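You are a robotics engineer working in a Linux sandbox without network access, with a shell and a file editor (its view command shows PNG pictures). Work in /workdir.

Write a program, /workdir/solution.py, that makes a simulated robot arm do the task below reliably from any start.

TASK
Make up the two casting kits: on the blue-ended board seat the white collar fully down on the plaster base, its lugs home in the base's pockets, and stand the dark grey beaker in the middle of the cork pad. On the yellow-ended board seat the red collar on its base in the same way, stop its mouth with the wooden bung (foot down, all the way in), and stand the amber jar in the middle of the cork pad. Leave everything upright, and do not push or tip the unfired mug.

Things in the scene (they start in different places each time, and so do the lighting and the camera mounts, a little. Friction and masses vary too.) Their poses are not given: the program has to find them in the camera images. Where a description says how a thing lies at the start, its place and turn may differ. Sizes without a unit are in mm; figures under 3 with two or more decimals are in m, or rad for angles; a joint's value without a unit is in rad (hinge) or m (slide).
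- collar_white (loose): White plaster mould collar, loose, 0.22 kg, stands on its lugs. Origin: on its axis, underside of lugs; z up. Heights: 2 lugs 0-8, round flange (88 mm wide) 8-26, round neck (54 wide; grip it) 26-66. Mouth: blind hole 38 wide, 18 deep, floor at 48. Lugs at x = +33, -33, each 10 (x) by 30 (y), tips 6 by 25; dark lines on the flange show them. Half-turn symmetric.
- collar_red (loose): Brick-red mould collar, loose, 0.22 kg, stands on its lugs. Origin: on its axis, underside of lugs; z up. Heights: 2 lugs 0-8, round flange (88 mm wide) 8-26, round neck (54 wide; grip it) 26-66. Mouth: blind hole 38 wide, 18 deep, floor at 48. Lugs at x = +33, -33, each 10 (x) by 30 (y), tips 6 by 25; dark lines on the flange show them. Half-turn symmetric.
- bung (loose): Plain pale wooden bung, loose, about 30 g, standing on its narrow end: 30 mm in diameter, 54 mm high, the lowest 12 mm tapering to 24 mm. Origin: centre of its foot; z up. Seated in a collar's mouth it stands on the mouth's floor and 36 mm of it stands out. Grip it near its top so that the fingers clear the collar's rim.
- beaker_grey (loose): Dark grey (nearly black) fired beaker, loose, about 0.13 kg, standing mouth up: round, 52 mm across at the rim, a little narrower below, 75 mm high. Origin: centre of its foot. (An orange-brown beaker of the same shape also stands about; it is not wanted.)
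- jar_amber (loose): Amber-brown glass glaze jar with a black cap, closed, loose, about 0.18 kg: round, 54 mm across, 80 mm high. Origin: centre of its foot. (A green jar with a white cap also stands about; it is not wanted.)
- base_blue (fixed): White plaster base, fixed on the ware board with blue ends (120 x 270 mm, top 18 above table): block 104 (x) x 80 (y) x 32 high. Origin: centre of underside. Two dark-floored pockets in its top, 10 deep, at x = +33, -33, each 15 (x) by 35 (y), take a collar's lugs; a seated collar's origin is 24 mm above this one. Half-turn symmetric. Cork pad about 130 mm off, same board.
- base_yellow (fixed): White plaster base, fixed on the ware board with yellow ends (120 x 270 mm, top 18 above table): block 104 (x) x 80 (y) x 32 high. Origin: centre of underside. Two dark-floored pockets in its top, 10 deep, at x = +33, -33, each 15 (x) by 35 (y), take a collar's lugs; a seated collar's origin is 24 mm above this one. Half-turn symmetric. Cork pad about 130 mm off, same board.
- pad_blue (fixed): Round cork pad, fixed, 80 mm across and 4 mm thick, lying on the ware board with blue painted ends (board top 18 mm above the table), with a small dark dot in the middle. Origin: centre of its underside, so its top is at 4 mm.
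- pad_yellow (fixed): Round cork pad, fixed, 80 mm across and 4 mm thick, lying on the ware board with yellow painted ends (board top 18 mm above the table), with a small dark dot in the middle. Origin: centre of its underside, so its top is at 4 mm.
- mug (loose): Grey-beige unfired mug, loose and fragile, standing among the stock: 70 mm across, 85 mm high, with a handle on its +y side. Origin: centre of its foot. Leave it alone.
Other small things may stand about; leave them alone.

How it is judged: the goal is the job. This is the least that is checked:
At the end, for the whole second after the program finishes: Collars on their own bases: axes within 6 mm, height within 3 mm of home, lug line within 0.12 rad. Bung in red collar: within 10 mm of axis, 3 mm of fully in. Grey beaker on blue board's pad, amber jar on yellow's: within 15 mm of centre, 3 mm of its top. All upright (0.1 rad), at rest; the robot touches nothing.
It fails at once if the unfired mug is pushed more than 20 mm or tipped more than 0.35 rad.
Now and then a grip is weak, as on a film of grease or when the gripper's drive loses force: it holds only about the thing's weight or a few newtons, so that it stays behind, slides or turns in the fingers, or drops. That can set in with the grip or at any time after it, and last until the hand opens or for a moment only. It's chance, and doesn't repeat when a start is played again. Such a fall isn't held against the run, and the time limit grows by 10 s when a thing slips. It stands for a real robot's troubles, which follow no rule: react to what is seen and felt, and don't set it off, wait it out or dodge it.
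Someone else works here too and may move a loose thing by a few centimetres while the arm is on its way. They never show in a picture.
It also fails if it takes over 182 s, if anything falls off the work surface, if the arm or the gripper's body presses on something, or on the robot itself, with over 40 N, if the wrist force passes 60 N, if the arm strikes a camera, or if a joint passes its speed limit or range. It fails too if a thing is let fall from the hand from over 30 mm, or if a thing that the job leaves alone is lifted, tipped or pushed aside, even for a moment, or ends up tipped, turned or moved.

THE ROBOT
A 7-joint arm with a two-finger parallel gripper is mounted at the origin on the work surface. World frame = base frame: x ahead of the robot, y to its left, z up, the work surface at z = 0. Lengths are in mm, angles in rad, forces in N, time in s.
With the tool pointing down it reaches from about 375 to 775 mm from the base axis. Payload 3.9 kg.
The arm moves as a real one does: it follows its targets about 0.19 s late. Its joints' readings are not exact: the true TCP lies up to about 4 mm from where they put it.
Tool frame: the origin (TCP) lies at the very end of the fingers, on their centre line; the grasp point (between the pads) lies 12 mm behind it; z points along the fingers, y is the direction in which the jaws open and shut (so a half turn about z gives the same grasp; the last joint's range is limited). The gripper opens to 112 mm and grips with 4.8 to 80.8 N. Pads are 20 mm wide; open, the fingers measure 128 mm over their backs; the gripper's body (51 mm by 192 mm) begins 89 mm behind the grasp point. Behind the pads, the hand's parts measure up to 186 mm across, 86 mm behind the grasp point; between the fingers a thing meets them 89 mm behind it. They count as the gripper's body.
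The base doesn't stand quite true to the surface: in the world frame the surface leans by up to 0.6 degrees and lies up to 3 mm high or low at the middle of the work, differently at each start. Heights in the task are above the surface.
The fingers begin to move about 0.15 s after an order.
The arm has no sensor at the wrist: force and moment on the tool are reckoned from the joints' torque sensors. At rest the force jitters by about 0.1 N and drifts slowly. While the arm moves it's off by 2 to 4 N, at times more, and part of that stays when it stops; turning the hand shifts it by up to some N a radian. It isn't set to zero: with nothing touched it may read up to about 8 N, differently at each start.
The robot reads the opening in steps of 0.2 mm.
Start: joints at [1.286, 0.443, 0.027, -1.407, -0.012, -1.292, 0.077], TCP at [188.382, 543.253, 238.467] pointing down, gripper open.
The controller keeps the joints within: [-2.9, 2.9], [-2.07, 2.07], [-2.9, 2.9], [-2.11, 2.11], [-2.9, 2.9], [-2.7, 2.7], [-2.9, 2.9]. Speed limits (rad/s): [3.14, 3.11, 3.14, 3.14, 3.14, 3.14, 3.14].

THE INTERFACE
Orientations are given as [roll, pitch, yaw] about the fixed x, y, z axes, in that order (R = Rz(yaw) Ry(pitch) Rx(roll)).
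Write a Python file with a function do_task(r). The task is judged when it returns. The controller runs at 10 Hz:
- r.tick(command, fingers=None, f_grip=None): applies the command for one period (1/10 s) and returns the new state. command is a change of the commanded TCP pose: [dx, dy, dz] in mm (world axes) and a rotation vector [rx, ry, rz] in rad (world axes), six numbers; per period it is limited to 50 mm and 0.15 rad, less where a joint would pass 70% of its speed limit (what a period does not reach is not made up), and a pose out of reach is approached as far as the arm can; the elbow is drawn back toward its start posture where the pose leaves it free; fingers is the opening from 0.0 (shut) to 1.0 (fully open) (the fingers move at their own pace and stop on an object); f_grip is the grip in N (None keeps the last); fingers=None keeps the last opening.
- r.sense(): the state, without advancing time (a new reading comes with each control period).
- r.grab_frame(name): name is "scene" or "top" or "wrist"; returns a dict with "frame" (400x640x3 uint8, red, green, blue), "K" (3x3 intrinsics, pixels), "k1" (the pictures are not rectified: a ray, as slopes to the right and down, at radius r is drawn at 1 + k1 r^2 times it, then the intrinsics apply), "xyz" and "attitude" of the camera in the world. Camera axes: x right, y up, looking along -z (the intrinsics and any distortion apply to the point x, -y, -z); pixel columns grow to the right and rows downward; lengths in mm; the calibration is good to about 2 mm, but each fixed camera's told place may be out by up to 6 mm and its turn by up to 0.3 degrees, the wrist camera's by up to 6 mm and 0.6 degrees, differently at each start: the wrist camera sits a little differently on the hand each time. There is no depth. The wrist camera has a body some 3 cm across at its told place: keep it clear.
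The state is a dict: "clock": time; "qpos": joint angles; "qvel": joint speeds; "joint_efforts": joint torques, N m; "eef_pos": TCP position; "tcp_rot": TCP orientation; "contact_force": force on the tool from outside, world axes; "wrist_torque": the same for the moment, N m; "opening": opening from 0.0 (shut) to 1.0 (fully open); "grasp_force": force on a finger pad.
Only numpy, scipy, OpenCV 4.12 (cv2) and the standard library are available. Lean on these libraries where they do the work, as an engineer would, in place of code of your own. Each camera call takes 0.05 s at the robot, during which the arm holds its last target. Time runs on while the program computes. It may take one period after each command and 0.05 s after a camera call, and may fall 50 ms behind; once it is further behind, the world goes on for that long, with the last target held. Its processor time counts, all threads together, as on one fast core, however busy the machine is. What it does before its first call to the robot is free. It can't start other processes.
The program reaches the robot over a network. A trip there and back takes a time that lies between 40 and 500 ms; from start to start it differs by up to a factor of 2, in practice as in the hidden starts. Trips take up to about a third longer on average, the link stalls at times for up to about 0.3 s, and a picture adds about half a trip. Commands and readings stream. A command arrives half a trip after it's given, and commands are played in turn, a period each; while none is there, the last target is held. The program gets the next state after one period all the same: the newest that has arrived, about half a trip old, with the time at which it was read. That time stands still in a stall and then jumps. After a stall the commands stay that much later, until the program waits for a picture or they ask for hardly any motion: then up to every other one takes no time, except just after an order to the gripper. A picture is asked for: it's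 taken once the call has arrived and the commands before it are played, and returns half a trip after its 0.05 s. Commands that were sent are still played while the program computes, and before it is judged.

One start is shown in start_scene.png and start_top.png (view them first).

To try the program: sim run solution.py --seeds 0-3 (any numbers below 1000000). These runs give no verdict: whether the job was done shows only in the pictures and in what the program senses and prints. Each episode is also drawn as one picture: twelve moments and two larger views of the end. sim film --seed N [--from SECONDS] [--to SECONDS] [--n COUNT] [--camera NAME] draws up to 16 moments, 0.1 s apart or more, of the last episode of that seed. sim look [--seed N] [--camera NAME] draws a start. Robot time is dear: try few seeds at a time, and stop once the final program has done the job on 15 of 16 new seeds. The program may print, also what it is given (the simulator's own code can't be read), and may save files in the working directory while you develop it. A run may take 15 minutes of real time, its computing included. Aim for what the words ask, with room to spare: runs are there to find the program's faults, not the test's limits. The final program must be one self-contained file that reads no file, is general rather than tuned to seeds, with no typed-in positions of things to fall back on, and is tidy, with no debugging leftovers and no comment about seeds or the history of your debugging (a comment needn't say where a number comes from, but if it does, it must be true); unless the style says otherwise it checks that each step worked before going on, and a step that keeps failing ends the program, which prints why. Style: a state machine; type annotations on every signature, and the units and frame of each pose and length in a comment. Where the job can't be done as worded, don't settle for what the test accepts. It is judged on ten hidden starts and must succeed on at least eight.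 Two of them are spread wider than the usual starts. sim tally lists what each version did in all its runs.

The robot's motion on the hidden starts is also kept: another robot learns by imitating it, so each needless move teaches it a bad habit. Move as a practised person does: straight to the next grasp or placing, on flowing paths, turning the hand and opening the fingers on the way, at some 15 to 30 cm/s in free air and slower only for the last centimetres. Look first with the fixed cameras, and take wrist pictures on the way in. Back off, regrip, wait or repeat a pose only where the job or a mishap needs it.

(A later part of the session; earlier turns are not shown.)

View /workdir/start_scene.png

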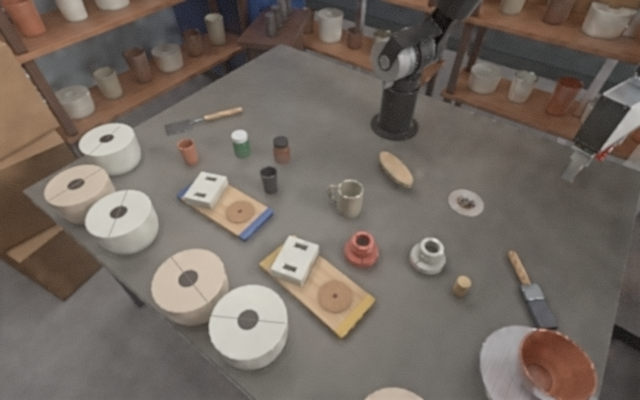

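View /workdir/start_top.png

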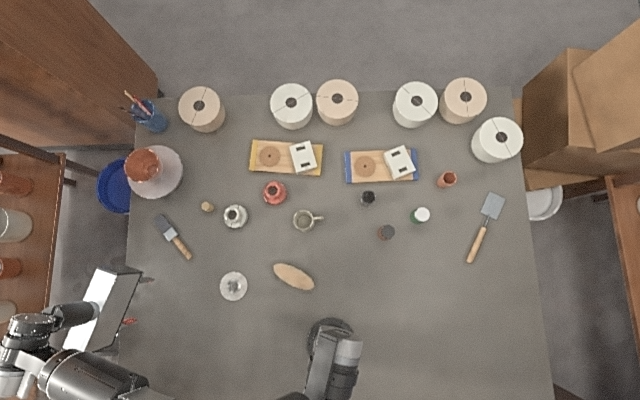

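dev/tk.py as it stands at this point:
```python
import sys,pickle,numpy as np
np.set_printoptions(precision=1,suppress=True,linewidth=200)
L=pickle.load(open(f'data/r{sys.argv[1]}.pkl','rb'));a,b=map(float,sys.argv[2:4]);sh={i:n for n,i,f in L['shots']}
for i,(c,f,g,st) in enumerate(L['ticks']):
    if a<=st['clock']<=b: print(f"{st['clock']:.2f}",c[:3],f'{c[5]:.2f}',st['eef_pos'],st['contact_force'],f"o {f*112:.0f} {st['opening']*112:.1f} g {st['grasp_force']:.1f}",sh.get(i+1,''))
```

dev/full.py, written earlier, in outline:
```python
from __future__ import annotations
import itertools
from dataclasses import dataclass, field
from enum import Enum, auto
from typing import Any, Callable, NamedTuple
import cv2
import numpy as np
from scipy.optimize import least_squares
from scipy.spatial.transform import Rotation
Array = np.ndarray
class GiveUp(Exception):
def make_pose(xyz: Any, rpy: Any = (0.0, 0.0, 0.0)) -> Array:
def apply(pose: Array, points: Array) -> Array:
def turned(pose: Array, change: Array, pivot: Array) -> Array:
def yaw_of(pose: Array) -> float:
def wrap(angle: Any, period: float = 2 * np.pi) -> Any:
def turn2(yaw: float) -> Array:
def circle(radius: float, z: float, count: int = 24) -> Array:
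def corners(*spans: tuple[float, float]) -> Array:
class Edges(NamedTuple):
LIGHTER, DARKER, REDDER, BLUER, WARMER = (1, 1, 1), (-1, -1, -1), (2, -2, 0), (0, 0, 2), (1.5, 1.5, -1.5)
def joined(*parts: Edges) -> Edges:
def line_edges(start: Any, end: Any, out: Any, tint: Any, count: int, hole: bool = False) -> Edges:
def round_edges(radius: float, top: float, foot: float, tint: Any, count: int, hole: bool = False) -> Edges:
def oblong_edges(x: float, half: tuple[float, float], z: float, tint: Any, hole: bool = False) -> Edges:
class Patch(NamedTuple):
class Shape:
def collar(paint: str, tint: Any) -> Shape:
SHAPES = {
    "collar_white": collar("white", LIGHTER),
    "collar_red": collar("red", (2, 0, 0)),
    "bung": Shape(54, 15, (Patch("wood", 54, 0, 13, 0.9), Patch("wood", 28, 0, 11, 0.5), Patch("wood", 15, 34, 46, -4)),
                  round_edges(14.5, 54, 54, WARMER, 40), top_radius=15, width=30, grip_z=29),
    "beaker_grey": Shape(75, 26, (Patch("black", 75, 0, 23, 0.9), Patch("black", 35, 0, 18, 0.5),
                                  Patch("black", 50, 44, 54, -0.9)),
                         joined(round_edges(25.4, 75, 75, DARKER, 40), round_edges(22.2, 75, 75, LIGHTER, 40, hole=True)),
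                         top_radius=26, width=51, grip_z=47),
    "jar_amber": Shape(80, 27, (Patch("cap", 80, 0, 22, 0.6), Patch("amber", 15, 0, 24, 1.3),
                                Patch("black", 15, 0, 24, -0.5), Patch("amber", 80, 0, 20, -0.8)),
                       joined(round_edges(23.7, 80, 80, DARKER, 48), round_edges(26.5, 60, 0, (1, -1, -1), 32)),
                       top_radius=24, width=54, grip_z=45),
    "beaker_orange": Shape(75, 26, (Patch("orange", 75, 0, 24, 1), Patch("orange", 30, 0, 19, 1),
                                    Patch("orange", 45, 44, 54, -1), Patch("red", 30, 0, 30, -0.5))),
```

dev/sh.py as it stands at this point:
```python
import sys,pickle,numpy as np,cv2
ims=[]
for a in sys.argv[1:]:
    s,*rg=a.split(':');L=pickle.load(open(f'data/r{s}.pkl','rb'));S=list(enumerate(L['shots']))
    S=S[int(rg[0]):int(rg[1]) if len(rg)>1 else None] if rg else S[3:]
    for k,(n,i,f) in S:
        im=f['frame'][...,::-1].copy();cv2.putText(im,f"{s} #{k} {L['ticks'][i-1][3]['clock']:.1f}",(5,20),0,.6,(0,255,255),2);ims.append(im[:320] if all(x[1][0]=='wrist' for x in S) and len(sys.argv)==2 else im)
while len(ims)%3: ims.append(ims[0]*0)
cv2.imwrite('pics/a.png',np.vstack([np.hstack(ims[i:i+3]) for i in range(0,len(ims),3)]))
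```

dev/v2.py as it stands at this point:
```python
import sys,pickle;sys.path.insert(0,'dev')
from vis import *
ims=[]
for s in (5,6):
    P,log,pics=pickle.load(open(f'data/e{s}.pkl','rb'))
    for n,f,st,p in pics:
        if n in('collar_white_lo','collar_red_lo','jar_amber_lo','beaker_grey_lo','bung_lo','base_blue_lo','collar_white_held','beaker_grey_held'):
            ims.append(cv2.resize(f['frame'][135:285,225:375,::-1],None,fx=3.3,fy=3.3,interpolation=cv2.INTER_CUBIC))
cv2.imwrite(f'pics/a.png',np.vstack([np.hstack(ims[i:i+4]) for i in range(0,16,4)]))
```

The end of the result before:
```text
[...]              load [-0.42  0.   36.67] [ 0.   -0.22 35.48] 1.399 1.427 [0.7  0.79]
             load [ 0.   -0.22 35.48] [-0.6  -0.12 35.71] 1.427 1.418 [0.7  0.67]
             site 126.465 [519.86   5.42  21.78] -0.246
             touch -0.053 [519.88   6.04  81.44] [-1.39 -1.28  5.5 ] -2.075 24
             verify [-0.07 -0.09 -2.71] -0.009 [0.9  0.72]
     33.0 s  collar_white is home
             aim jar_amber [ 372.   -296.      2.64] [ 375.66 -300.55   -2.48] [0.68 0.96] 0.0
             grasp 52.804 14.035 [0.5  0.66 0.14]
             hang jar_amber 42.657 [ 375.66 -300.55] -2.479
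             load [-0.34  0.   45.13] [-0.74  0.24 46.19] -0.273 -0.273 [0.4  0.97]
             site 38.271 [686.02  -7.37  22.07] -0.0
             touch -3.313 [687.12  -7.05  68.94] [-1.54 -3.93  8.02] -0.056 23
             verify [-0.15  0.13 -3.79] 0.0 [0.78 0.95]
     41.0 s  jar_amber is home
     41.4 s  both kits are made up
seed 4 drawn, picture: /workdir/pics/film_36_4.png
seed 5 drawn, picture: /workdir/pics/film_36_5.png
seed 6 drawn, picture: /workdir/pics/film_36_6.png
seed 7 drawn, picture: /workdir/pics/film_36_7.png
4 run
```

```bash
cd /workdir; cat > dev/v3.py <<'E'
import sys,pickle,numpy as np,cv2
ims=[]
for s in (8,9,10,11):
    L=pickle.load(open(f'data/d{s}.pkl','rb'))
    for _,a in L['notes']:
        if a[0]=='DROP':
            im=L['shots'][a[3]][2]['frame'][:300,70:570,::-1].copy();cv2.putText(im,f'{s} {a[1]}',(5,20),0,.6,(0,255,255),2);ims.append(im)
while len(ims)%4: ims.append(ims[0]*0)
cv2.imwrite('pics/b.png',np.vstack([np.hstack(ims[i:i+4]) for i in range(0,len(ims),4)]))
ims=[]
for s,ks in ((4,(3,5,6,11,13,14)),(6,(3,5,6)),(7,(3,5,6))):
    L=pickle.load(open(f'data/r{s}.pkl','rb'))
    for k in ks:
        im=cv2.resize(L['shots'][k][2]['frame'][110:300,190:410,::-1],None,fx=2.6,fy=2.6,interpolation=cv2.INTER_CUBIC);cv2.putText(im,f'{s} {k}',(5,20),0,.6,(0,255,255),2);ims.append(im)
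cv2.imwrite('pics/a.png',np.vstack([np.hstack(ims[i:i+3]) for i in range(0,len(ims),3)]))
E
python3 dev/v3.py;python3 dev/tk.py 4 20.3 22.6;python3 dev/tk.py 6 7.3 9.4
```

View /workdir/pics/a.png

View /workdir/pics/b.png

```text
20.35 [ 0.1 -0.  -8.6] -0.00 [563.8  41.6 113.6] [-1.7  4.3 -3.3] o 0 54.2 g 14.0 
20.45 [ 0.1 -0.  -4. ] -0.00 [566.4  44.2 109.6] [-0.1  5.3 -2. ] o 0 54.2 g 14.0 
20.55 [ 0.1 -0.  -2.6] -0.00 [569.6  46.8 105.6] [-1.1  3.4 -1.8] o 0 54.2 g 14.0 
20.65 [ 0.   0.  -1.7] 0.00 [570.8  46.  101.4] [-1.5  3.9 -3.2] o 0 54.2 g 14.0 
20.75 [ 0.   0.  -1.2] 0.00 [569.7  44.1  97.3] [-2.9  3.4 -2.9] o 0 54.2 g 14.0 
20.85 [ 0.   0.  -1.2] 0.00 [569.   43.9  94.6] [-2.3  2.7 -1.3] o 0 54.2 g 14.0 
20.95 [ 0.   0.  -0.3] 0.00 [568.6  44.1  92.7] [-3.3  3.7 -1.8] o 0 54.2 g 14.0 
21.05 [0. 0. 0.] 0.00 [568.3  44.2  91.3] [-4.   4.  -2.2] o 0 54.2 g 14.0 
21.15 [ 0.  0. -1.] 0.00 [568.   44.2  90.5] [-4.9  4.2 -1.3] o 0 54.2 g 14.0 
21.25 [ 0.   0.  -0.9] 0.00 [567.7  44.2  89.9] [-4.2  3.6 -1.1] o 0 54.2 g 14.0 
21.35 [ 0.   0.  -0.6] 0.00 [567.5  44.2  89.1] [-4.3  3.8 -1.6] o 0 54.2 g 14.0 
21.45 [ 0.   0.  -0.8] 0.00 [567.5  44.2  88.6] [-4.3  4.6  8. ] o 0 54.2 g 14.0 
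21.55 [0.  0.  2.5] 0.00 [567.6  44.1  88.5] [-4.7  5.2 12.9] o 78 54.2 g 14.0 
21.65 [0. 0. 0.] 0.00 [567.5  44.2  88.4] [-3.3  5.6 13.6] o 78 54.2 g 14.0 
21.75 [0. 0. 0.] 0.00 [566.8  44.2  87.9] [-3.8  4.3  0.9] o 78 60.9 g 0.0 
21.85 [0.  0.  3.2] 0.00 [566.6  44.2  87.7] [-3.6  4.5  1.2] o 78 72.7 g 0.0 
21.95 [0.  0.  9.7] 0.00 [567.6  44.3  88.5] [-3.2  3.8  0.7] o 78 77.4 g 0.0 
22.05 [ 0.  0. 15.] 0.00 [567.   44.2  90. ] [-1.5  5.   0.3] o 78 77.9 g 0.0 
22.15 [0.  0.  9.7] 0.00 [566.   44.1  94.9] [-2.2  3.3 -1.8] o 78 77.9 g 0.0 
22.25 [-2.7  2.6  3.2] 0.00 [566.8  44.2 107.1] [-1.6  5.2 -0.4] o 78 77.9 g 0.0 
22.35 [-8.   7.8  0. ] 0.01 [567.7  44.6 119.3] [-1.4  4.6 -0.1] o 78 77.9 g 0.0 
22.45 [-13.3  12.9   0. ] 0.01 [566.5  46.8 126.7] [-2.7  3.8 -1.3] o 78 77.9 g 0.0 
22.55 [-18.7  18.1   0. ] 0.02 [561.5  53.  130.4] [-0.8  3.1 -0.5] o 78 77.9 g 0.0 wrist
7.37 [-0.6  0.  -5.3] 0.00 [ 585.3 -185.5  106.7] [-1.4 -4.5 -0.7] o 0 53.5 g 14.0 
7.47 [-0.3  0.  -3.4] 0.00 [ 587.7 -186.1  103.3] [-1.5 -4.3 -1.3] o 0 53.5 g 14.0 
7.57 [ 0.   0.  -2.2] 0.00 [ 590.2 -187.1   99.8] [ 0.4 -5.3 -1.1] o 0 53.5 g 14.0 
7.67 [ 0.   0.  -1.5] 0.00 [ 588.9 -187.6   95.2] [-0.1 -4.  -1.1] o 0 53.5 g 14.0 
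7.77 [ 0.   0.  -1.2] 0.00 [ 587.7 -187.9   91.6] [-0.  -3.4 -1.7] o 0 53.5 g 14.0 
7.87 [ 0.   0.  -1.1] 0.00 [ 587.  -188.    88.8] [-0.8 -2.8 -1.4] o 0 53.5 g 14.0 
7.97 [0. 0. 0.] 0.00 [ 586.4 -188.1   86.3] [-1.1 -3.  -0.8] o 0 53.5 g 14.0 
8.07 [ 0.   0.  -1.2] 0.00 [ 586.  -188.3   84.2] [-1.1 -4.   1.5] o 0 53.5 g 14.0 
8.17 [ 0.   0.  -1.2] 0.00 [ 586.2 -189.    83.1] [-1.2 -4.9  6.2] o 0 53.5 g 14.0 
8.27 [0.  0.  0.3] 0.00 [ 586.2 -189.    83.1] [-1.2 -5.8  4.7] o 78 53.5 g 14.0 
8.37 [0. 0. 0.] 0.00 [ 586.2 -189.    83.1] [-1.3 -6.2  4.1] o 78 53.5 g 14.0 
8.47 [0. 0. 0.] 0.00 [ 585.9 -187.8   82.7] [-2.  -3.6  0.5] o 78 60.4 g 0.0 
8.57 [0.  0.  3.4] 0.00 [ 586.1 -187.6   82.9] [-1.6 -3.4  1.2] o 78 72.2 g 0.0 
8.67 [ 0.   0.  10.3] 0.00 [ 586.3 -187.9   83.7] [-2.1 -3.   0.4] o 78 77.2 g 0.0 
8.76 [ 0.   0.  16.7] 0.00 [ 587.3 -188.5   86.1] [-0.3 -3.6  0.8] o 78 77.9 g 0.0 
8.87 [ 0.   0.  10.3] 0.00 [ 584.2 -187.8   93. ] [-1.9 -5.  -0.2] o 78 77.9 g 0.0 
8.97 [-2.9  2.3  3.4] 0.01 [ 584.9 -187.9  105.9] [ 0.1 -2.6  0.5] o 78 77.9 g 0.0 
9.07 [-8.7  7.   0. ] 0.03 [ 586.  -188.1  118. ] [ 0.3 -3.8  0.4] o 78 77.9 g 0.0 
9.17 [-14.5  11.7   0. ] 0.06 [ 585.8 -186.6  125.7] [-1.1 -5.4  0.6] o 78 77.9 g 0.0 
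9.27 [-20.3  16.4   0. ] 0.08 [ 577.  -182.1  128. ] [ 0.6 -6.6  0.4] o 78 77.9 g 0.0 wrist
```

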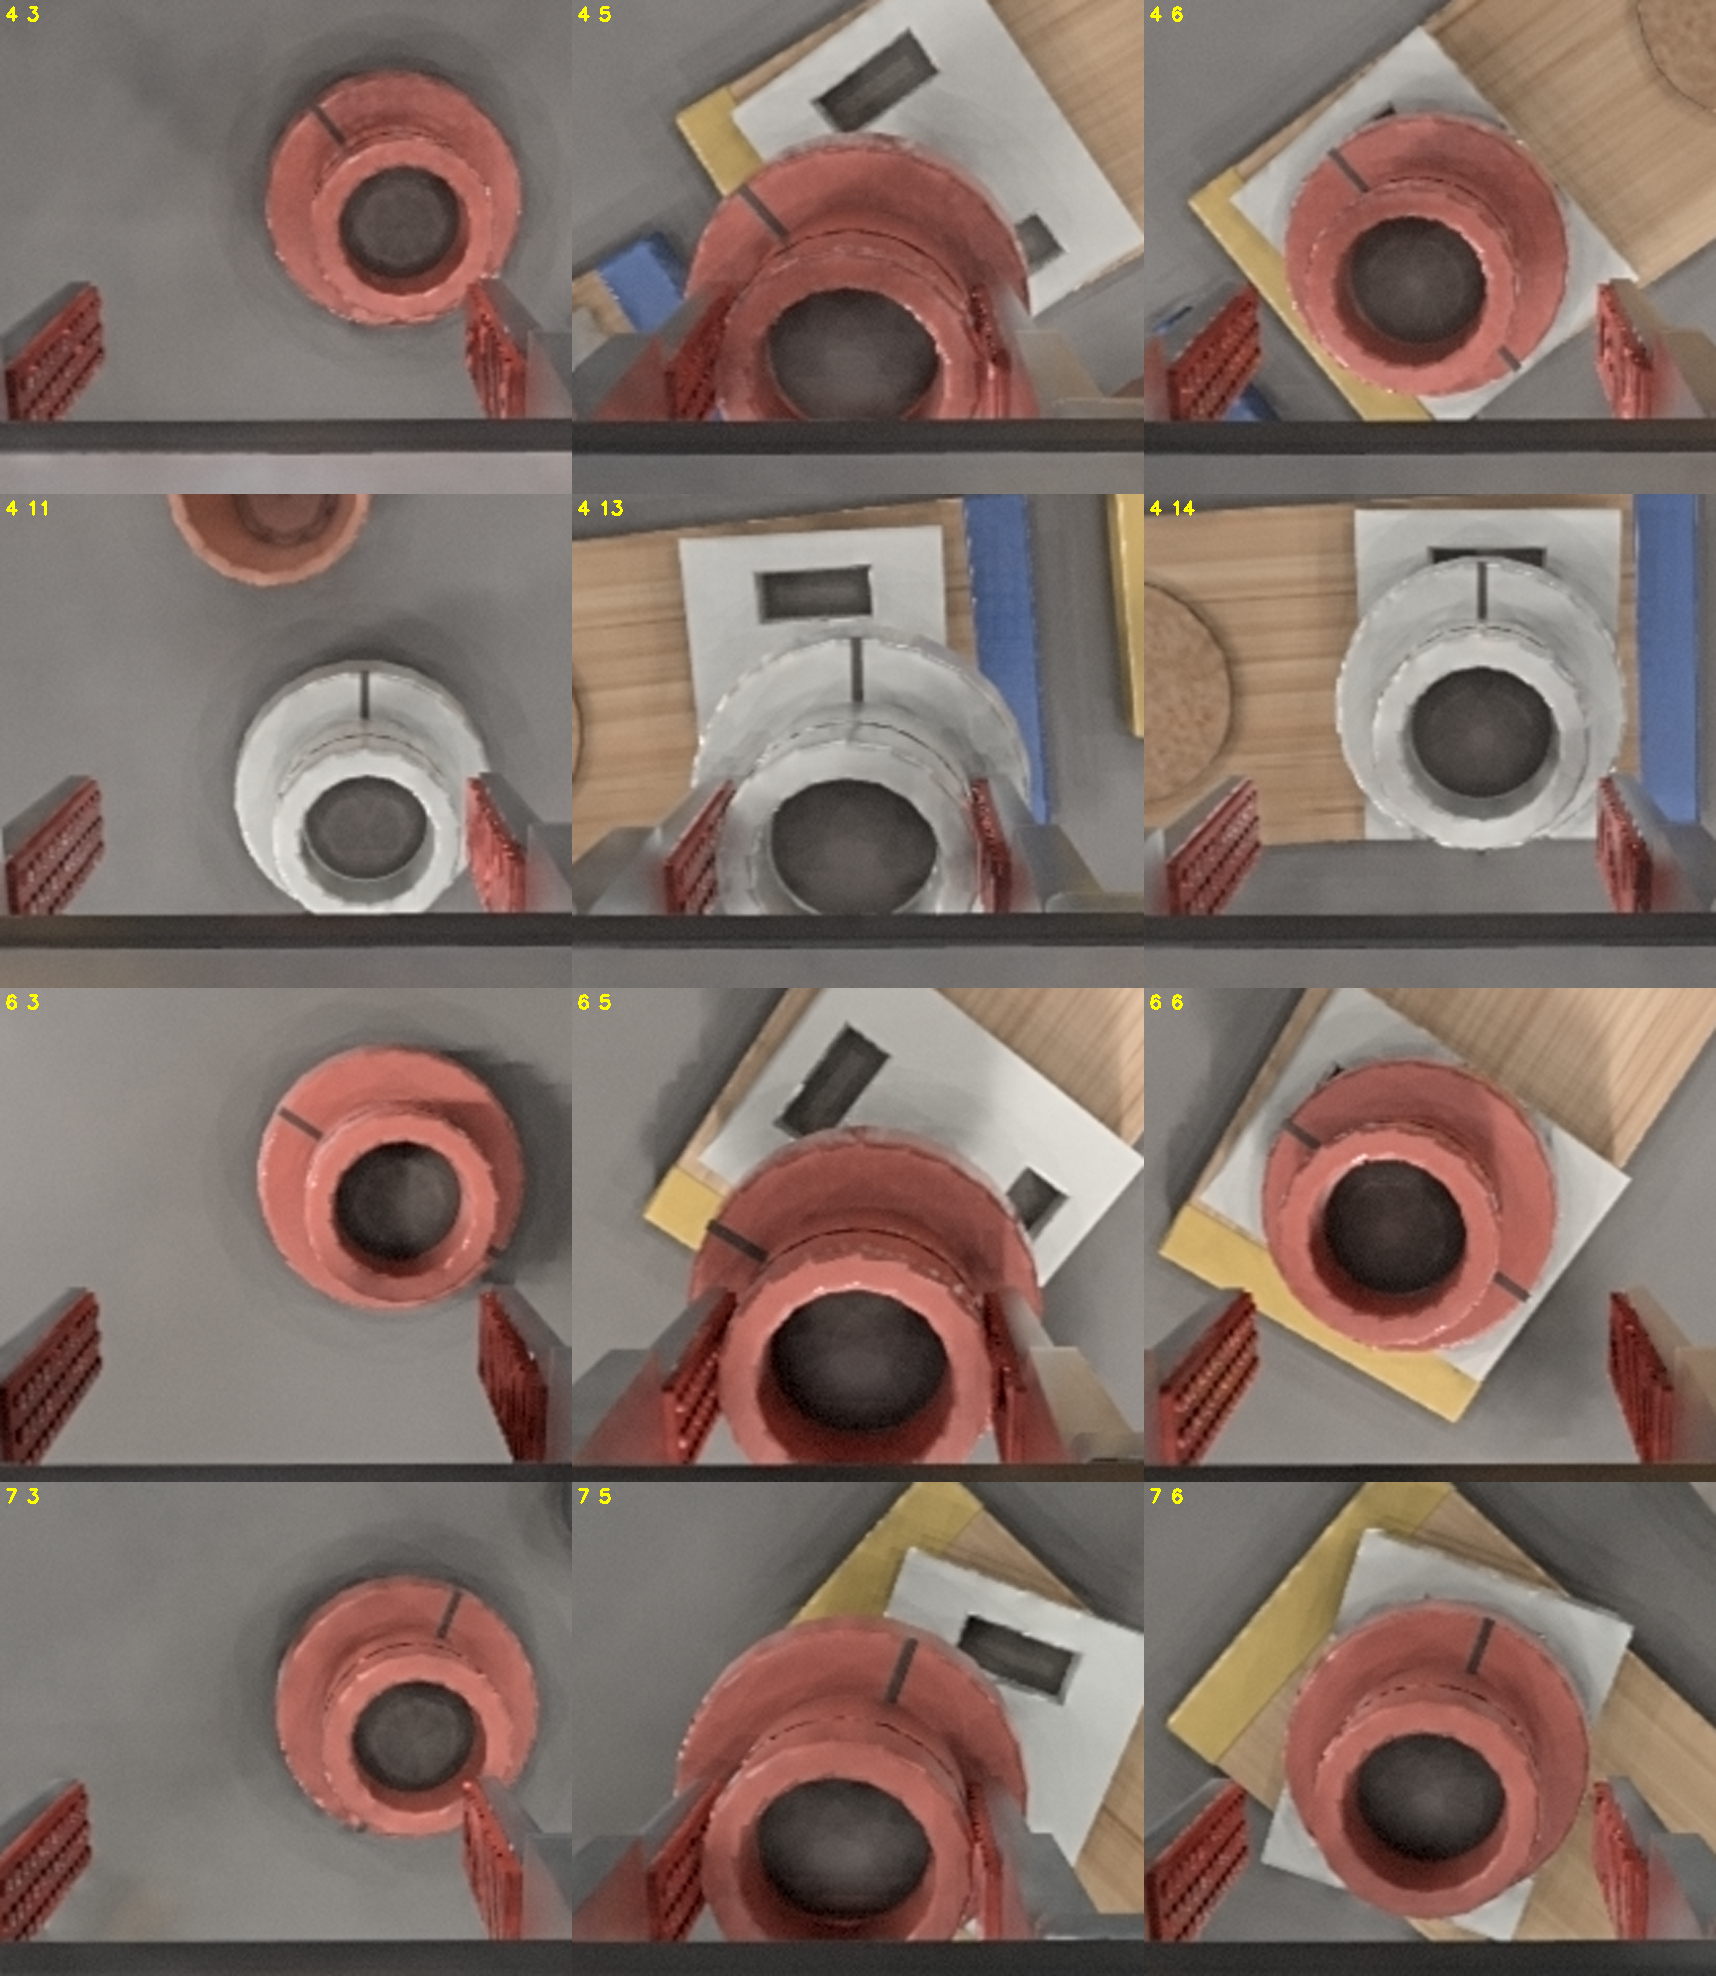

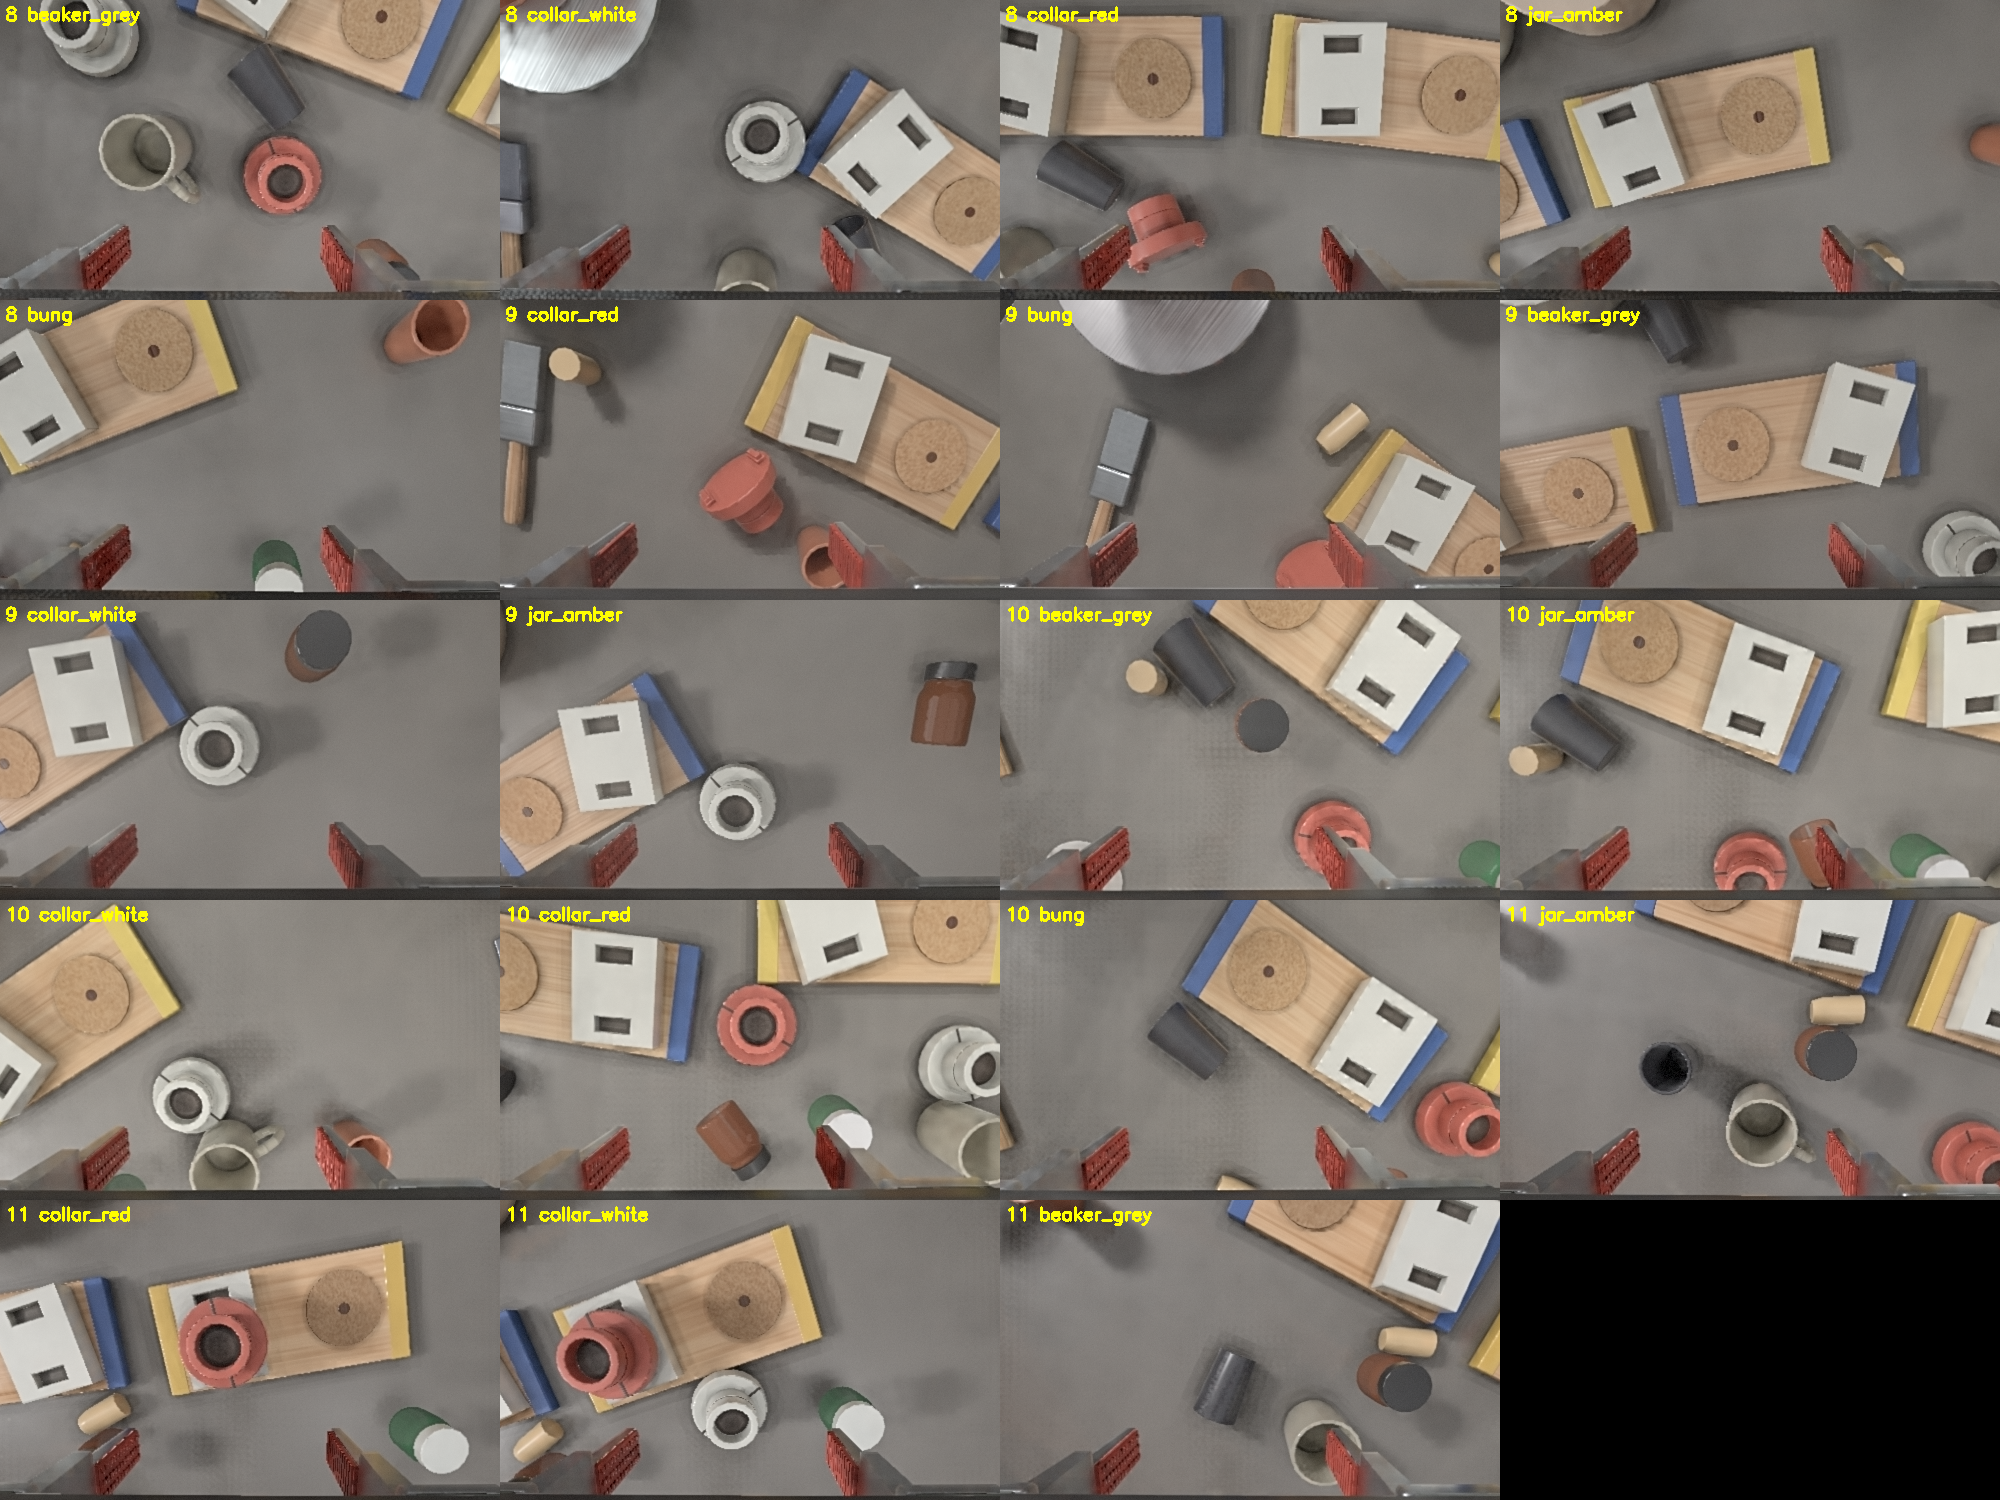

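```bash
cd /workdir; cat > dev/lib.py <<'E'
import sys,pickle,time;sys.path.insert(0,'dev')
from full import *
class FR:
    def __init__(s,L): s.L=L;s.k=0
    def sense(s): return s.L['s0']
    def grab_frame(s,n): s.k+=1;return s.L['shots'][s.k-1][2]
def load(f):
    L=pickle.load(open(f'data/{f}.pkl','rb'));j=Job(FR(L));return L,j
def shot(L,j,k):
    j.arm.robot.k=k;j.arm.state=L['ticks'][L['shots'][k][1]-1][3];return j.camera.take()
def draw(v,sets,S=3):
    im=cv2.resize(v.rgb[...,::-1].clip(0,255).astype('u1'),None,fx=S,fy=S,interpolation=cv2.INTER_CUBIC)
    for e,p,sh in sets:
        pts,seen=edges_in_view(v,e,p,sh)
        for u in v.project(apply(p,pts[seen])):cv2.circle(im,tuple(((u+.5)*S).astype(int)),1,(0,255,0),-1)
    return im
E
cat dev/p1.py dev/p2.py dev/tail.py > dev/full.py; cat > dev/t8.py <<'E'
from lib import *
ims=[]
for f in('r4','r6','r1'):
    L,j=load(f);print(f,j.camera.mount[:3,3]-j.camera.told[:3,3])
    for c,b in j.world.bases.items():
      for k,(n,i,_) in enumerate(L['shots']):
        if k<3 or n!='wrist':continue
        v,tcp=shot(L,j,k)
        if j.arm.state['grasp_force']>5: v.cover(v.clear,apply(tcp@make_pose((0,0,36),(np.pi,0,0)),hull_of(SHAPES['collar_red'])),4)
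        ft=fit_edges(v,BASE_EDGES,b.pose,(6,6,5,.003,.003,.1),14)
        if ft.seen>.4:print(c,k,tcp[:3,3],round(yaw_of(tcp),2),np.linalg.norm(j.arm.state['qvel']).round(2),'->',ft.pose[:3,3],round(yaw_of(ft.pose),3),np.round(ft[1:],2))
        if f=='r4' and (c,k) in(('blue',12),('blue',13),('blue',14),('yellow',4),('yellow',5),('yellow',6)): ims.append(draw(v,[(BASE_EDGES,ft.pose,None)],2)[:600,200:1000])
cv2.imwrite('pics/a.png',np.vstack([np.hstack(ims[i:i+2]) for i in range(0,6,2)]))
E
python3 dev/t8.py
```

View /workdir/pics/a.png

```text
r4 [-1.51 -0.16 -3.48]
blue 7 [ 475.95 -143.77  122.57] -0.68 0.82 -> [565.41  42.61  22.54] -0.125 [0.46 1.  ]
blue 12 [482.66 -76.01 165.27] -0.38 0.57 -> [567.48  44.32  21.27] -0.124 [1.   0.99]
blue 14 [553.32  58.58 130.13] -0.14 0.35 -> [571.06  43.38  20.54] -0.125 [0.96 0.55]
blue 15 [514.91  94.52 214.38] -0.11 0.43 -> [571.92  45.24  20.63] -0.126 [1.   0.58]
yellow 4 [569.71 -26.98 134.13] -0.32 0.58 -> [ 589.98 -131.5    18.64] 0.043 [1.   0.98]
yellow 5 [ 579.36 -101.87  117.59] -0.59 0.53 -> [ 588.11 -132.23   18.99] 0.043 [0.57 0.95]
yellow 6 [ 582.4  -133.08  127.23] -0.69 0.17 -> [ 587.37 -132.99   19.77] 0.04 [0.96 0.58]
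yellow 7 [ 475.95 -143.77  122.57] -0.68 0.82 -> [ 587.15 -130.24   19.89] 0.039 [1.   0.49]
yellow 8 [ 529.2  -224.4   166.63] -0.69 0.9 -> [ 585.57 -140.06   18.97] 0.041 [0.59 0.51]
yellow 12 [482.66 -76.01 165.27] -0.38 0.57 -> [ 588.79 -129.54   18.8 ] 0.041 [0.9  0.54]
yellow 13 [555.03  28.43 132.77] -0.19 0.49 -> [ 591.35 -133.47   18.02] 0.032 [1.   0.38]
yellow 14 [553.32  58.58 130.13] -0.14 0.35 -> [ 589.87 -133.58   19.16] -0.036 [1.   0.29]
yellow 15 [514.91  94.52 214.38] -0.11 0.43 -> [ 593.04 -130.27   16.97] 0.042 [1.   0.48]
r6 [ 0.27 -0.7   3.52]
blue 4 [579.19 -80.86 138.9 ] -0.72 0.64 -> [653.92  51.4   20.66] -0.41 [0.68 0.99]
blue 7 [ 530.36 -138.32  212.8 ] -0.87 0.47 -> [652.73  51.47  21.79] -0.412 [0.55 1.  ]
yellow 4 [579.19 -80.86 138.9 ] -0.72 0.64 -> [ 586.83 -188.9    20.25] -0.08 [1.   0.85]
yellow 5 [ 583.68 -157.77  119.3 ] -0.99 0.5 -> [ 585.98 -189.37   19.19] -0.08 [0.58 0.95]
yellow 6 [ 569.38 -178.29  127.88] -1.04 0.55 -> [ 585.57 -189.44   19.24] -0.08 [1.   0.52]
yellow 7 [ 530.36 -138.32  212.8 ] -0.87 0.47 -> [ 585.67 -188.65   18.78] -0.085 [1.   0.54]
r1 [ 2.69  4.46 -0.73]
blue 4 [ 519.78 -191.19  132.23] -0.81 0.77 -> [ 524.65 -276.24   18.7 ] -0.018 [0.99 0.93]
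blue 5 [ 519.14 -242.68  116.32] -1.04 0.25 -> [ 524.17 -276.5    19.12] -0.016 [0.61 0.98]
blue 6 [ 524.08 -275.71  113.44] -1.15 0.35 -> [ 524.21 -276.4    17.73] -0.022 [0.94 0.55]
blue 12 [ 513.07 -111.79  123.09] -0.2 0.69 -> [ 525.44 -267.16   19.56] -0.023 [1.   0.45]
blue 13 [ 504.02 -143.95  100.59] -0.2 0.36 -> [ 525.17 -269.84   15.39] -0.016 [1.  0.4]
blue 14 [451.09 -28.93 110.16] -0.2 0.77 -> [ 523.15 -267.78    1.83] -0.015 [0.61 0.52]
yellow 3 [496.81 177.78 117.9 ] 0.72 0.7 -> [667.71 208.37  19.23] -0.201 [0.54 0.96]
yellow 9 [652.59  54.65 106.24] -0.37 0.63 -> [668.77 205.55  17.77] -0.198 [0.52 0.73]
yellow 10 [669.68  78.16 107.43] -0.33 0.36 -> [667.38 205.76  18.7 ] -0.211 [0.48 0.98]
yellow 11 [562.37  58.49 118.17] -0.23 1.0 -> [667.48 207.96  16.32] -0.207 [1.   0.97]
yellow 15 [601.49 142.53 106.13] 0.85 1.07 -> [667.89 206.99  17.36] -0.202 [0.92 0.92]
yellow 16 [648.73 187.38 106.31] 1.16 0.76 -> [668.11 206.68  17.31] -0.201 [0.54 1.  ]
yellow 17 [667.09 206.96 108.45] 1.27 0.32 -> [668.51 207.47  18.94] -0.19 [0.93 0.46]
yellow 19 [646.64 240.34 160.68] 0.81 0.48 -> [668.32 208.75  21.3 ] -0.209 [0.47 0.64]
yellow 20 [665.83 204.72 138.43] 0.76 0.25 -> [667.8  206.83  17.88] -0.201 [0.96 0.55]
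```

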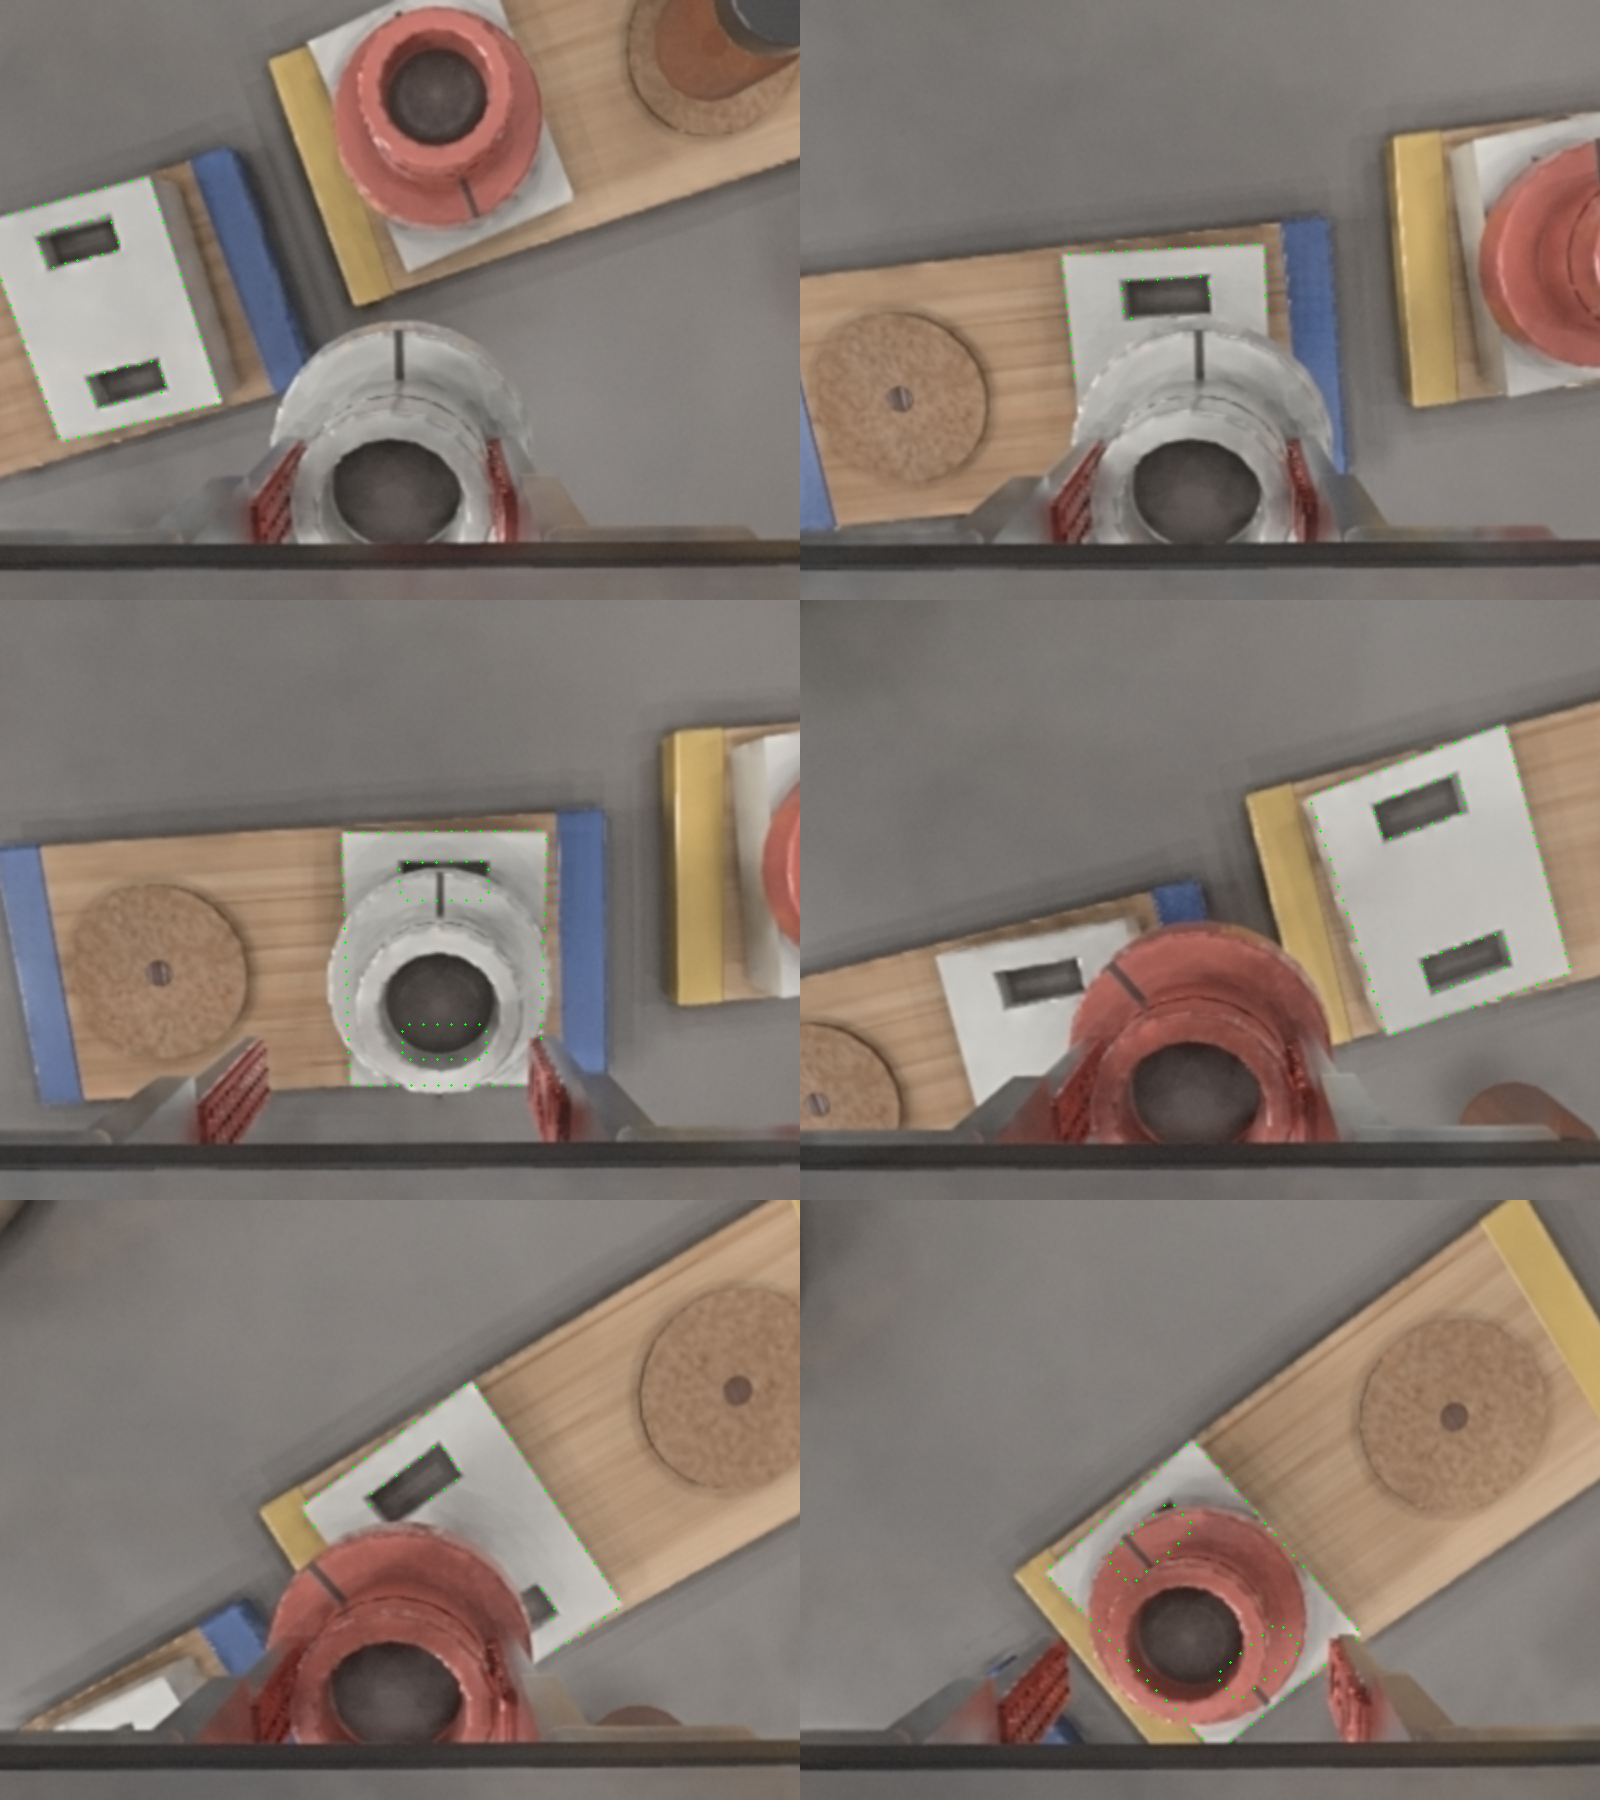

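```bash
cd /workdir; cat > dev/t9.py <<'E'
from lib import *
import glob,os
def dataset(files):
  D=[]
  for f in files:
    L,j=load(f);T=L['ticks'];N=L['notes']
    tcur=None
    for q,(i,a) in enumerate(N):
        if a[0]=='aim': name=a[1];aim=a[3];ka=max(k for k,s in enumerate(L['shots']) if s[1]<=i and s[0]=='wrist');kl=[]
        if a[0]=='grasp': gz=T[i][3]['eef_pos'][2]
        if a[0]=='load': kl.append((max(k for k,s in enumerate(L['shots']) if s[1]<=i),a[2]))
        if a[0]=='site': site=a[2]
        if a[0]=='touch': tz=T[i][3]['eef_pos'].copy()
        if a[0]=='verify':
            if f=='r4' and name=='collar_white':continue
            kv=max(k for k,s in enumerate(L['shots']) if s[1]<=i and s[0]=='wrist')
            hz=site[2]+j.world.things[name].rise;hang=tz[2]-hz
            D.append((f,name,'aim',shot(L,j,ka)[0],make_pose((*aim[:2],gz-hang))))
            for k,ih in kl[-1:]:
                v,tcp=shot(L,j,k);D.append((f,name,'hand',v,tcp@make_pose((*ih[:2],hang),(np.pi,0,0))))
            D.append((f,name,'ver',shot(L,j,kv)[0],make_pose((*tz[:2],hz))))
  return D
def sweep(D,k,mk,vals):
    for val in vals:
      print(k,val)
      for kind in('aim','hand','ver'):
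        r=[(fit_edges(v,mk(val,n),p,(3,3,5,.003,.003,.001),7,SHAPES[n]),p) for f,n,kd,v,p in D if n.startswith(k) and kd==kind]
        e=np.array([f.pose[2,3]-p[2,3] for f,p in r]);print('   ',kind,f'{e.mean():.1f} +- {e.std():.1f} sup {np.mean([f.support for f,p in r]):.2f} min {np.min([f.support for f,p in r]):.2f}',e.round(1))
if __name__=='__main__':
  D=dataset([f'r{s}' for s in range(8)])
  ft=lambda n:REDDER if n=='collar_red' else LIGHTER
  sweep(D,'collar',lambda r,n:round_edges(r[0],26,r[1],ft(n),60),[(42.2,8),(42.6,8),(42.8,14),(43,26)])
  sweep(D,'collar',lambda r,n:round_edges(r[0],66,r[1],(2,0,0),40,True),[(18.5,48),(18.5,50),(18.7,66)])
  sweep(D,'collar',lambda r,n:joined(round_edges(r[0],26,r[1],ft(n),60),round_edges(r[2],66,48,(2,0,0),48,True)),[(42.5,8,18.5),(42.8,14,18.5)])
  sweep(D,'jar',lambda r,n:joined(round_edges(r[0],r[1],r[1],DARKER,48),round_edges(r[2],60,0,(1,-1,-1),32)),[(23.7,80,26.5),(23.4,80,26.5),(23.4,80,26)])
  sweep(D,'bung',lambda r,n:SHAPES[n].edges,[0]);sweep(D,'beak',lambda r,n:SHAPES[n].edges,[0])
E
python3 dev/t9.py
```

```text
collar (42.2, 8)
    aim -1.3 +- 1.5 sup 0.98 min 0.89 [-0.2  1.1 -0.9 -1.8 -0.5 -1.3 -4.   0.7 -3.  -2.7]
    hand -0.6 +- 1.9 sup 0.85 min 0.58 [-0.6  0.5 -0.9 -2.7  1.6 -3.7 -1.6  2.6 -2.   0.5]
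    ver -2.8 +- 1.8 sup 0.91 min 0.72 [-2.6 -0.1 -2.3 -2.8 -0.7 -3.2 -5.5 -1.1 -3.6 -5.8]
collar (42.6, 8)
    aim -3.4 +- 1.6 sup 0.98 min 0.89 [-2.8 -1.6 -2.8 -4.1 -2.4 -3.3 -6.4 -1.3 -4.1 -5.5]
    hand -0.9 +- 3.0 sup 0.82 min 0.46 [-0.  -1.7 -2.  -4.5  2.2 -4.7  5.   1.8 -3.9 -1.3]
    ver -4.4 +- 1.8 sup 0.90 min 0.66 [-5.1 -2.1 -4.1 -5.2 -2.6 -4.9 -3.4 -2.4 -6.  -8.4]
collar (42.8, 14)
    aim -4.3 +- 1.4 sup 0.97 min 0.89 [-3.6 -2.6 -2.8 -5.  -3.2 -5.  -6.3 -2.6 -5.4 -6.2]
    hand -2.0 +- 2.2 sup 0.84 min 0.64 [-1.5 -0.7 -2.9 -0.9  0.1 -5.8  1.  -0.2 -5.5 -3.5]
    ver -4.7 +- 3.6 sup 0.88 min 0.51 [-6.1 -5.  -5.1 -5.7 -3.7 -6.6  5.2 -3.5 -6.8 -9.3]
collar (43, 26)
    aim -4.8 +- 1.4 sup 0.93 min 0.77 [-4.1 -2.7 -3.6 -5.3 -4.4 -4.7 -7.2 -3.1 -5.7 -6.7]
    hand -4.6 +- 2.0 sup 0.85 min 0.63 [-3.5 -1.9 -6.8 -4.6 -2.  -7.2 -5.2 -1.8 -5.6 -7. ]
    ver -3.9 +- 3.8 sup 0.84 min 0.45 [-6.3 -5.1 -5.8 -6.3 -4.  -7.1  3.8 -4.2 -7.2  2.8]
collar (18.5, 48)
    aim 4.2 +- 2.7 sup 0.98 min 0.95 [3.3 8.3 8.3 2.4 5.2 5.1 0.6 6.3 2.2 0.7]
    hand 2.7 +- 2.6 sup 0.92 min 0.85 [ 0.6  7.7  5.1  0.4  2.8  3.3 -2.1  4.7  2.7  1.9]
    ver 3.7 +- 2.6 sup 0.93 min 0.80 [1.9 8.2 6.  2.4 7.4 3.9 0.2 4.1 3.  0.1]
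collar (18.5, 50)
    aim 0.9 +- 2.7 sup 0.99 min 0.95 [-0.9  5.3  4.4 -0.6  2.9  0.9 -2.7  3.2 -0.4 -2.5]
    hand -0.7 +- 2.5 sup 0.95 min 0.90 [-3.5  4.2  1.4 -3.  -0.2  0.3 -4.6  1.2 -1.  -1.8]
    ver 0.4 +- 2.4 sup 0.93 min 0.68 [-1.5  3.6  2.3 -0.8  4.1  0.4 -3.2  1.9 -0.3 -2.5]
collar (18.7, 66)
    aim 2.5 +- 1.7 sup 0.97 min 0.93 [ 3.4  5.3  2.5 -0.5  4.2  2.7  0.3  3.8  1.9  1.7]
    hand 0.8 +- 2.9 sup 0.91 min 0.65 [-0.2  2.5 -3.3  0.1  2.9  2.2 -5.3  5.   2.5  1.7]
    ver 2.9 +- 2.1 sup 0.96 min 0.90 [1.6 5.2 2.1 1.4 6.7 2.5 0.3 6.1 2.2 0.9]
collar (42.5, 8, 18.5)
    aim 0.5 +- 1.6 sup 0.92 min 0.80 [ 0.3  1.5  2.3 -0.5  1.4  2.2 -0.8  1.7 -0.5 -3. ]
    hand 1.2 +- 2.0 sup 0.82 min 0.66 [ 1.3  5.3  2.3  0.   1.3  1.1 -2.7  2.2  1.  -0.2]
    ver -0.8 +- 1.7 sup 0.80 min 0.59 [-1.   1.1  1.3 -1.5  0.4 -1.3 -3.4  0.8 -0.5 -3.7]
collar (42.8, 14, 18.5)
    aim -0.2 +- 1.8 sup 0.88 min 0.73 [-0.3  0.6  2.2 -1.6  0.2  2.3 -0.4  0.9 -1.8 -3.9]
    hand 0.3 +- 2.4 sup 0.80 min 0.62 [-3.   5.4  2.1 -0.4  0.8  0.5 -3.4  1.8  0.6 -0.9]
    ver -2.1 +- 1.7 sup 0.74 min 0.54 [-1.3 -3.9  0.2 -2.7 -0.6 -2.  -3.9 -0.3 -1.  -5.2]
jar (23.7, 80, 26.5)
    aim -3.3 +- 1.2 sup 0.89 min 0.73 [-5.3 -2.4 -3.  -2.5]
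    hand -2.8 +- 1.2 sup 0.88 min 0.73 [-4.3 -2.4 -1.  -3.6]
    ver -3.0 +- 0.7 sup 0.93 min 0.92 [-3.5 -1.8 -3.1 -3.7]
jar (23.4, 80, 26.5)
    aim -1.0 +- 1.4 sup 0.87 min 0.76 [-3.4 -0.1 -0.8  0.3]
    hand -1.4 +- 1.1 sup 0.87 min 0.73 [-2.6 -0.2 -0.3 -2.5]
    ver -0.8 +- 0.8 sup 0.91 min 0.89 [-1.3  0.5 -1.  -1.5]
jar (23.4, 80, 26)
    aim -0.3 +- 1.3 sup 0.89 min 0.74 [-2.5  0.7  0.1  0.6]
    hand -0.6 +- 1.4 sup 0.88 min 0.70 [-2.2  0.   1.4 -1.7]
    ver -0.5 +- 0.7 sup 0.94 min 0.92 [-0.9  0.7 -0.5 -1.2]
bung 0
    aim 1.6 +- 1.6 sup 0.97 min 0.93 [ 3.7  0.8  2.5 -0.4]
    hand 0.3 +- 2.5 sup 0.82 min 0.70 [ 1.8 -1.1  3.4 -3.1]
    ver 1.3 +- 0.7 sup 0.81 min 0.65 [2.4 1.2 1.  0.5]
beak 0
    aim -0.6 +- 2.3 sup 0.84 min 0.77 [ 0.3  2.5 -1.6 -3.6]
    hand -0.2 +- 1.5 sup 0.82 min 0.71 [-1.   1.1  1.4 -2.2]
    ver -1.2 +- 1.6 sup 0.89 min 0.86 [-0.8  1.3 -2.7 -2.6]
```

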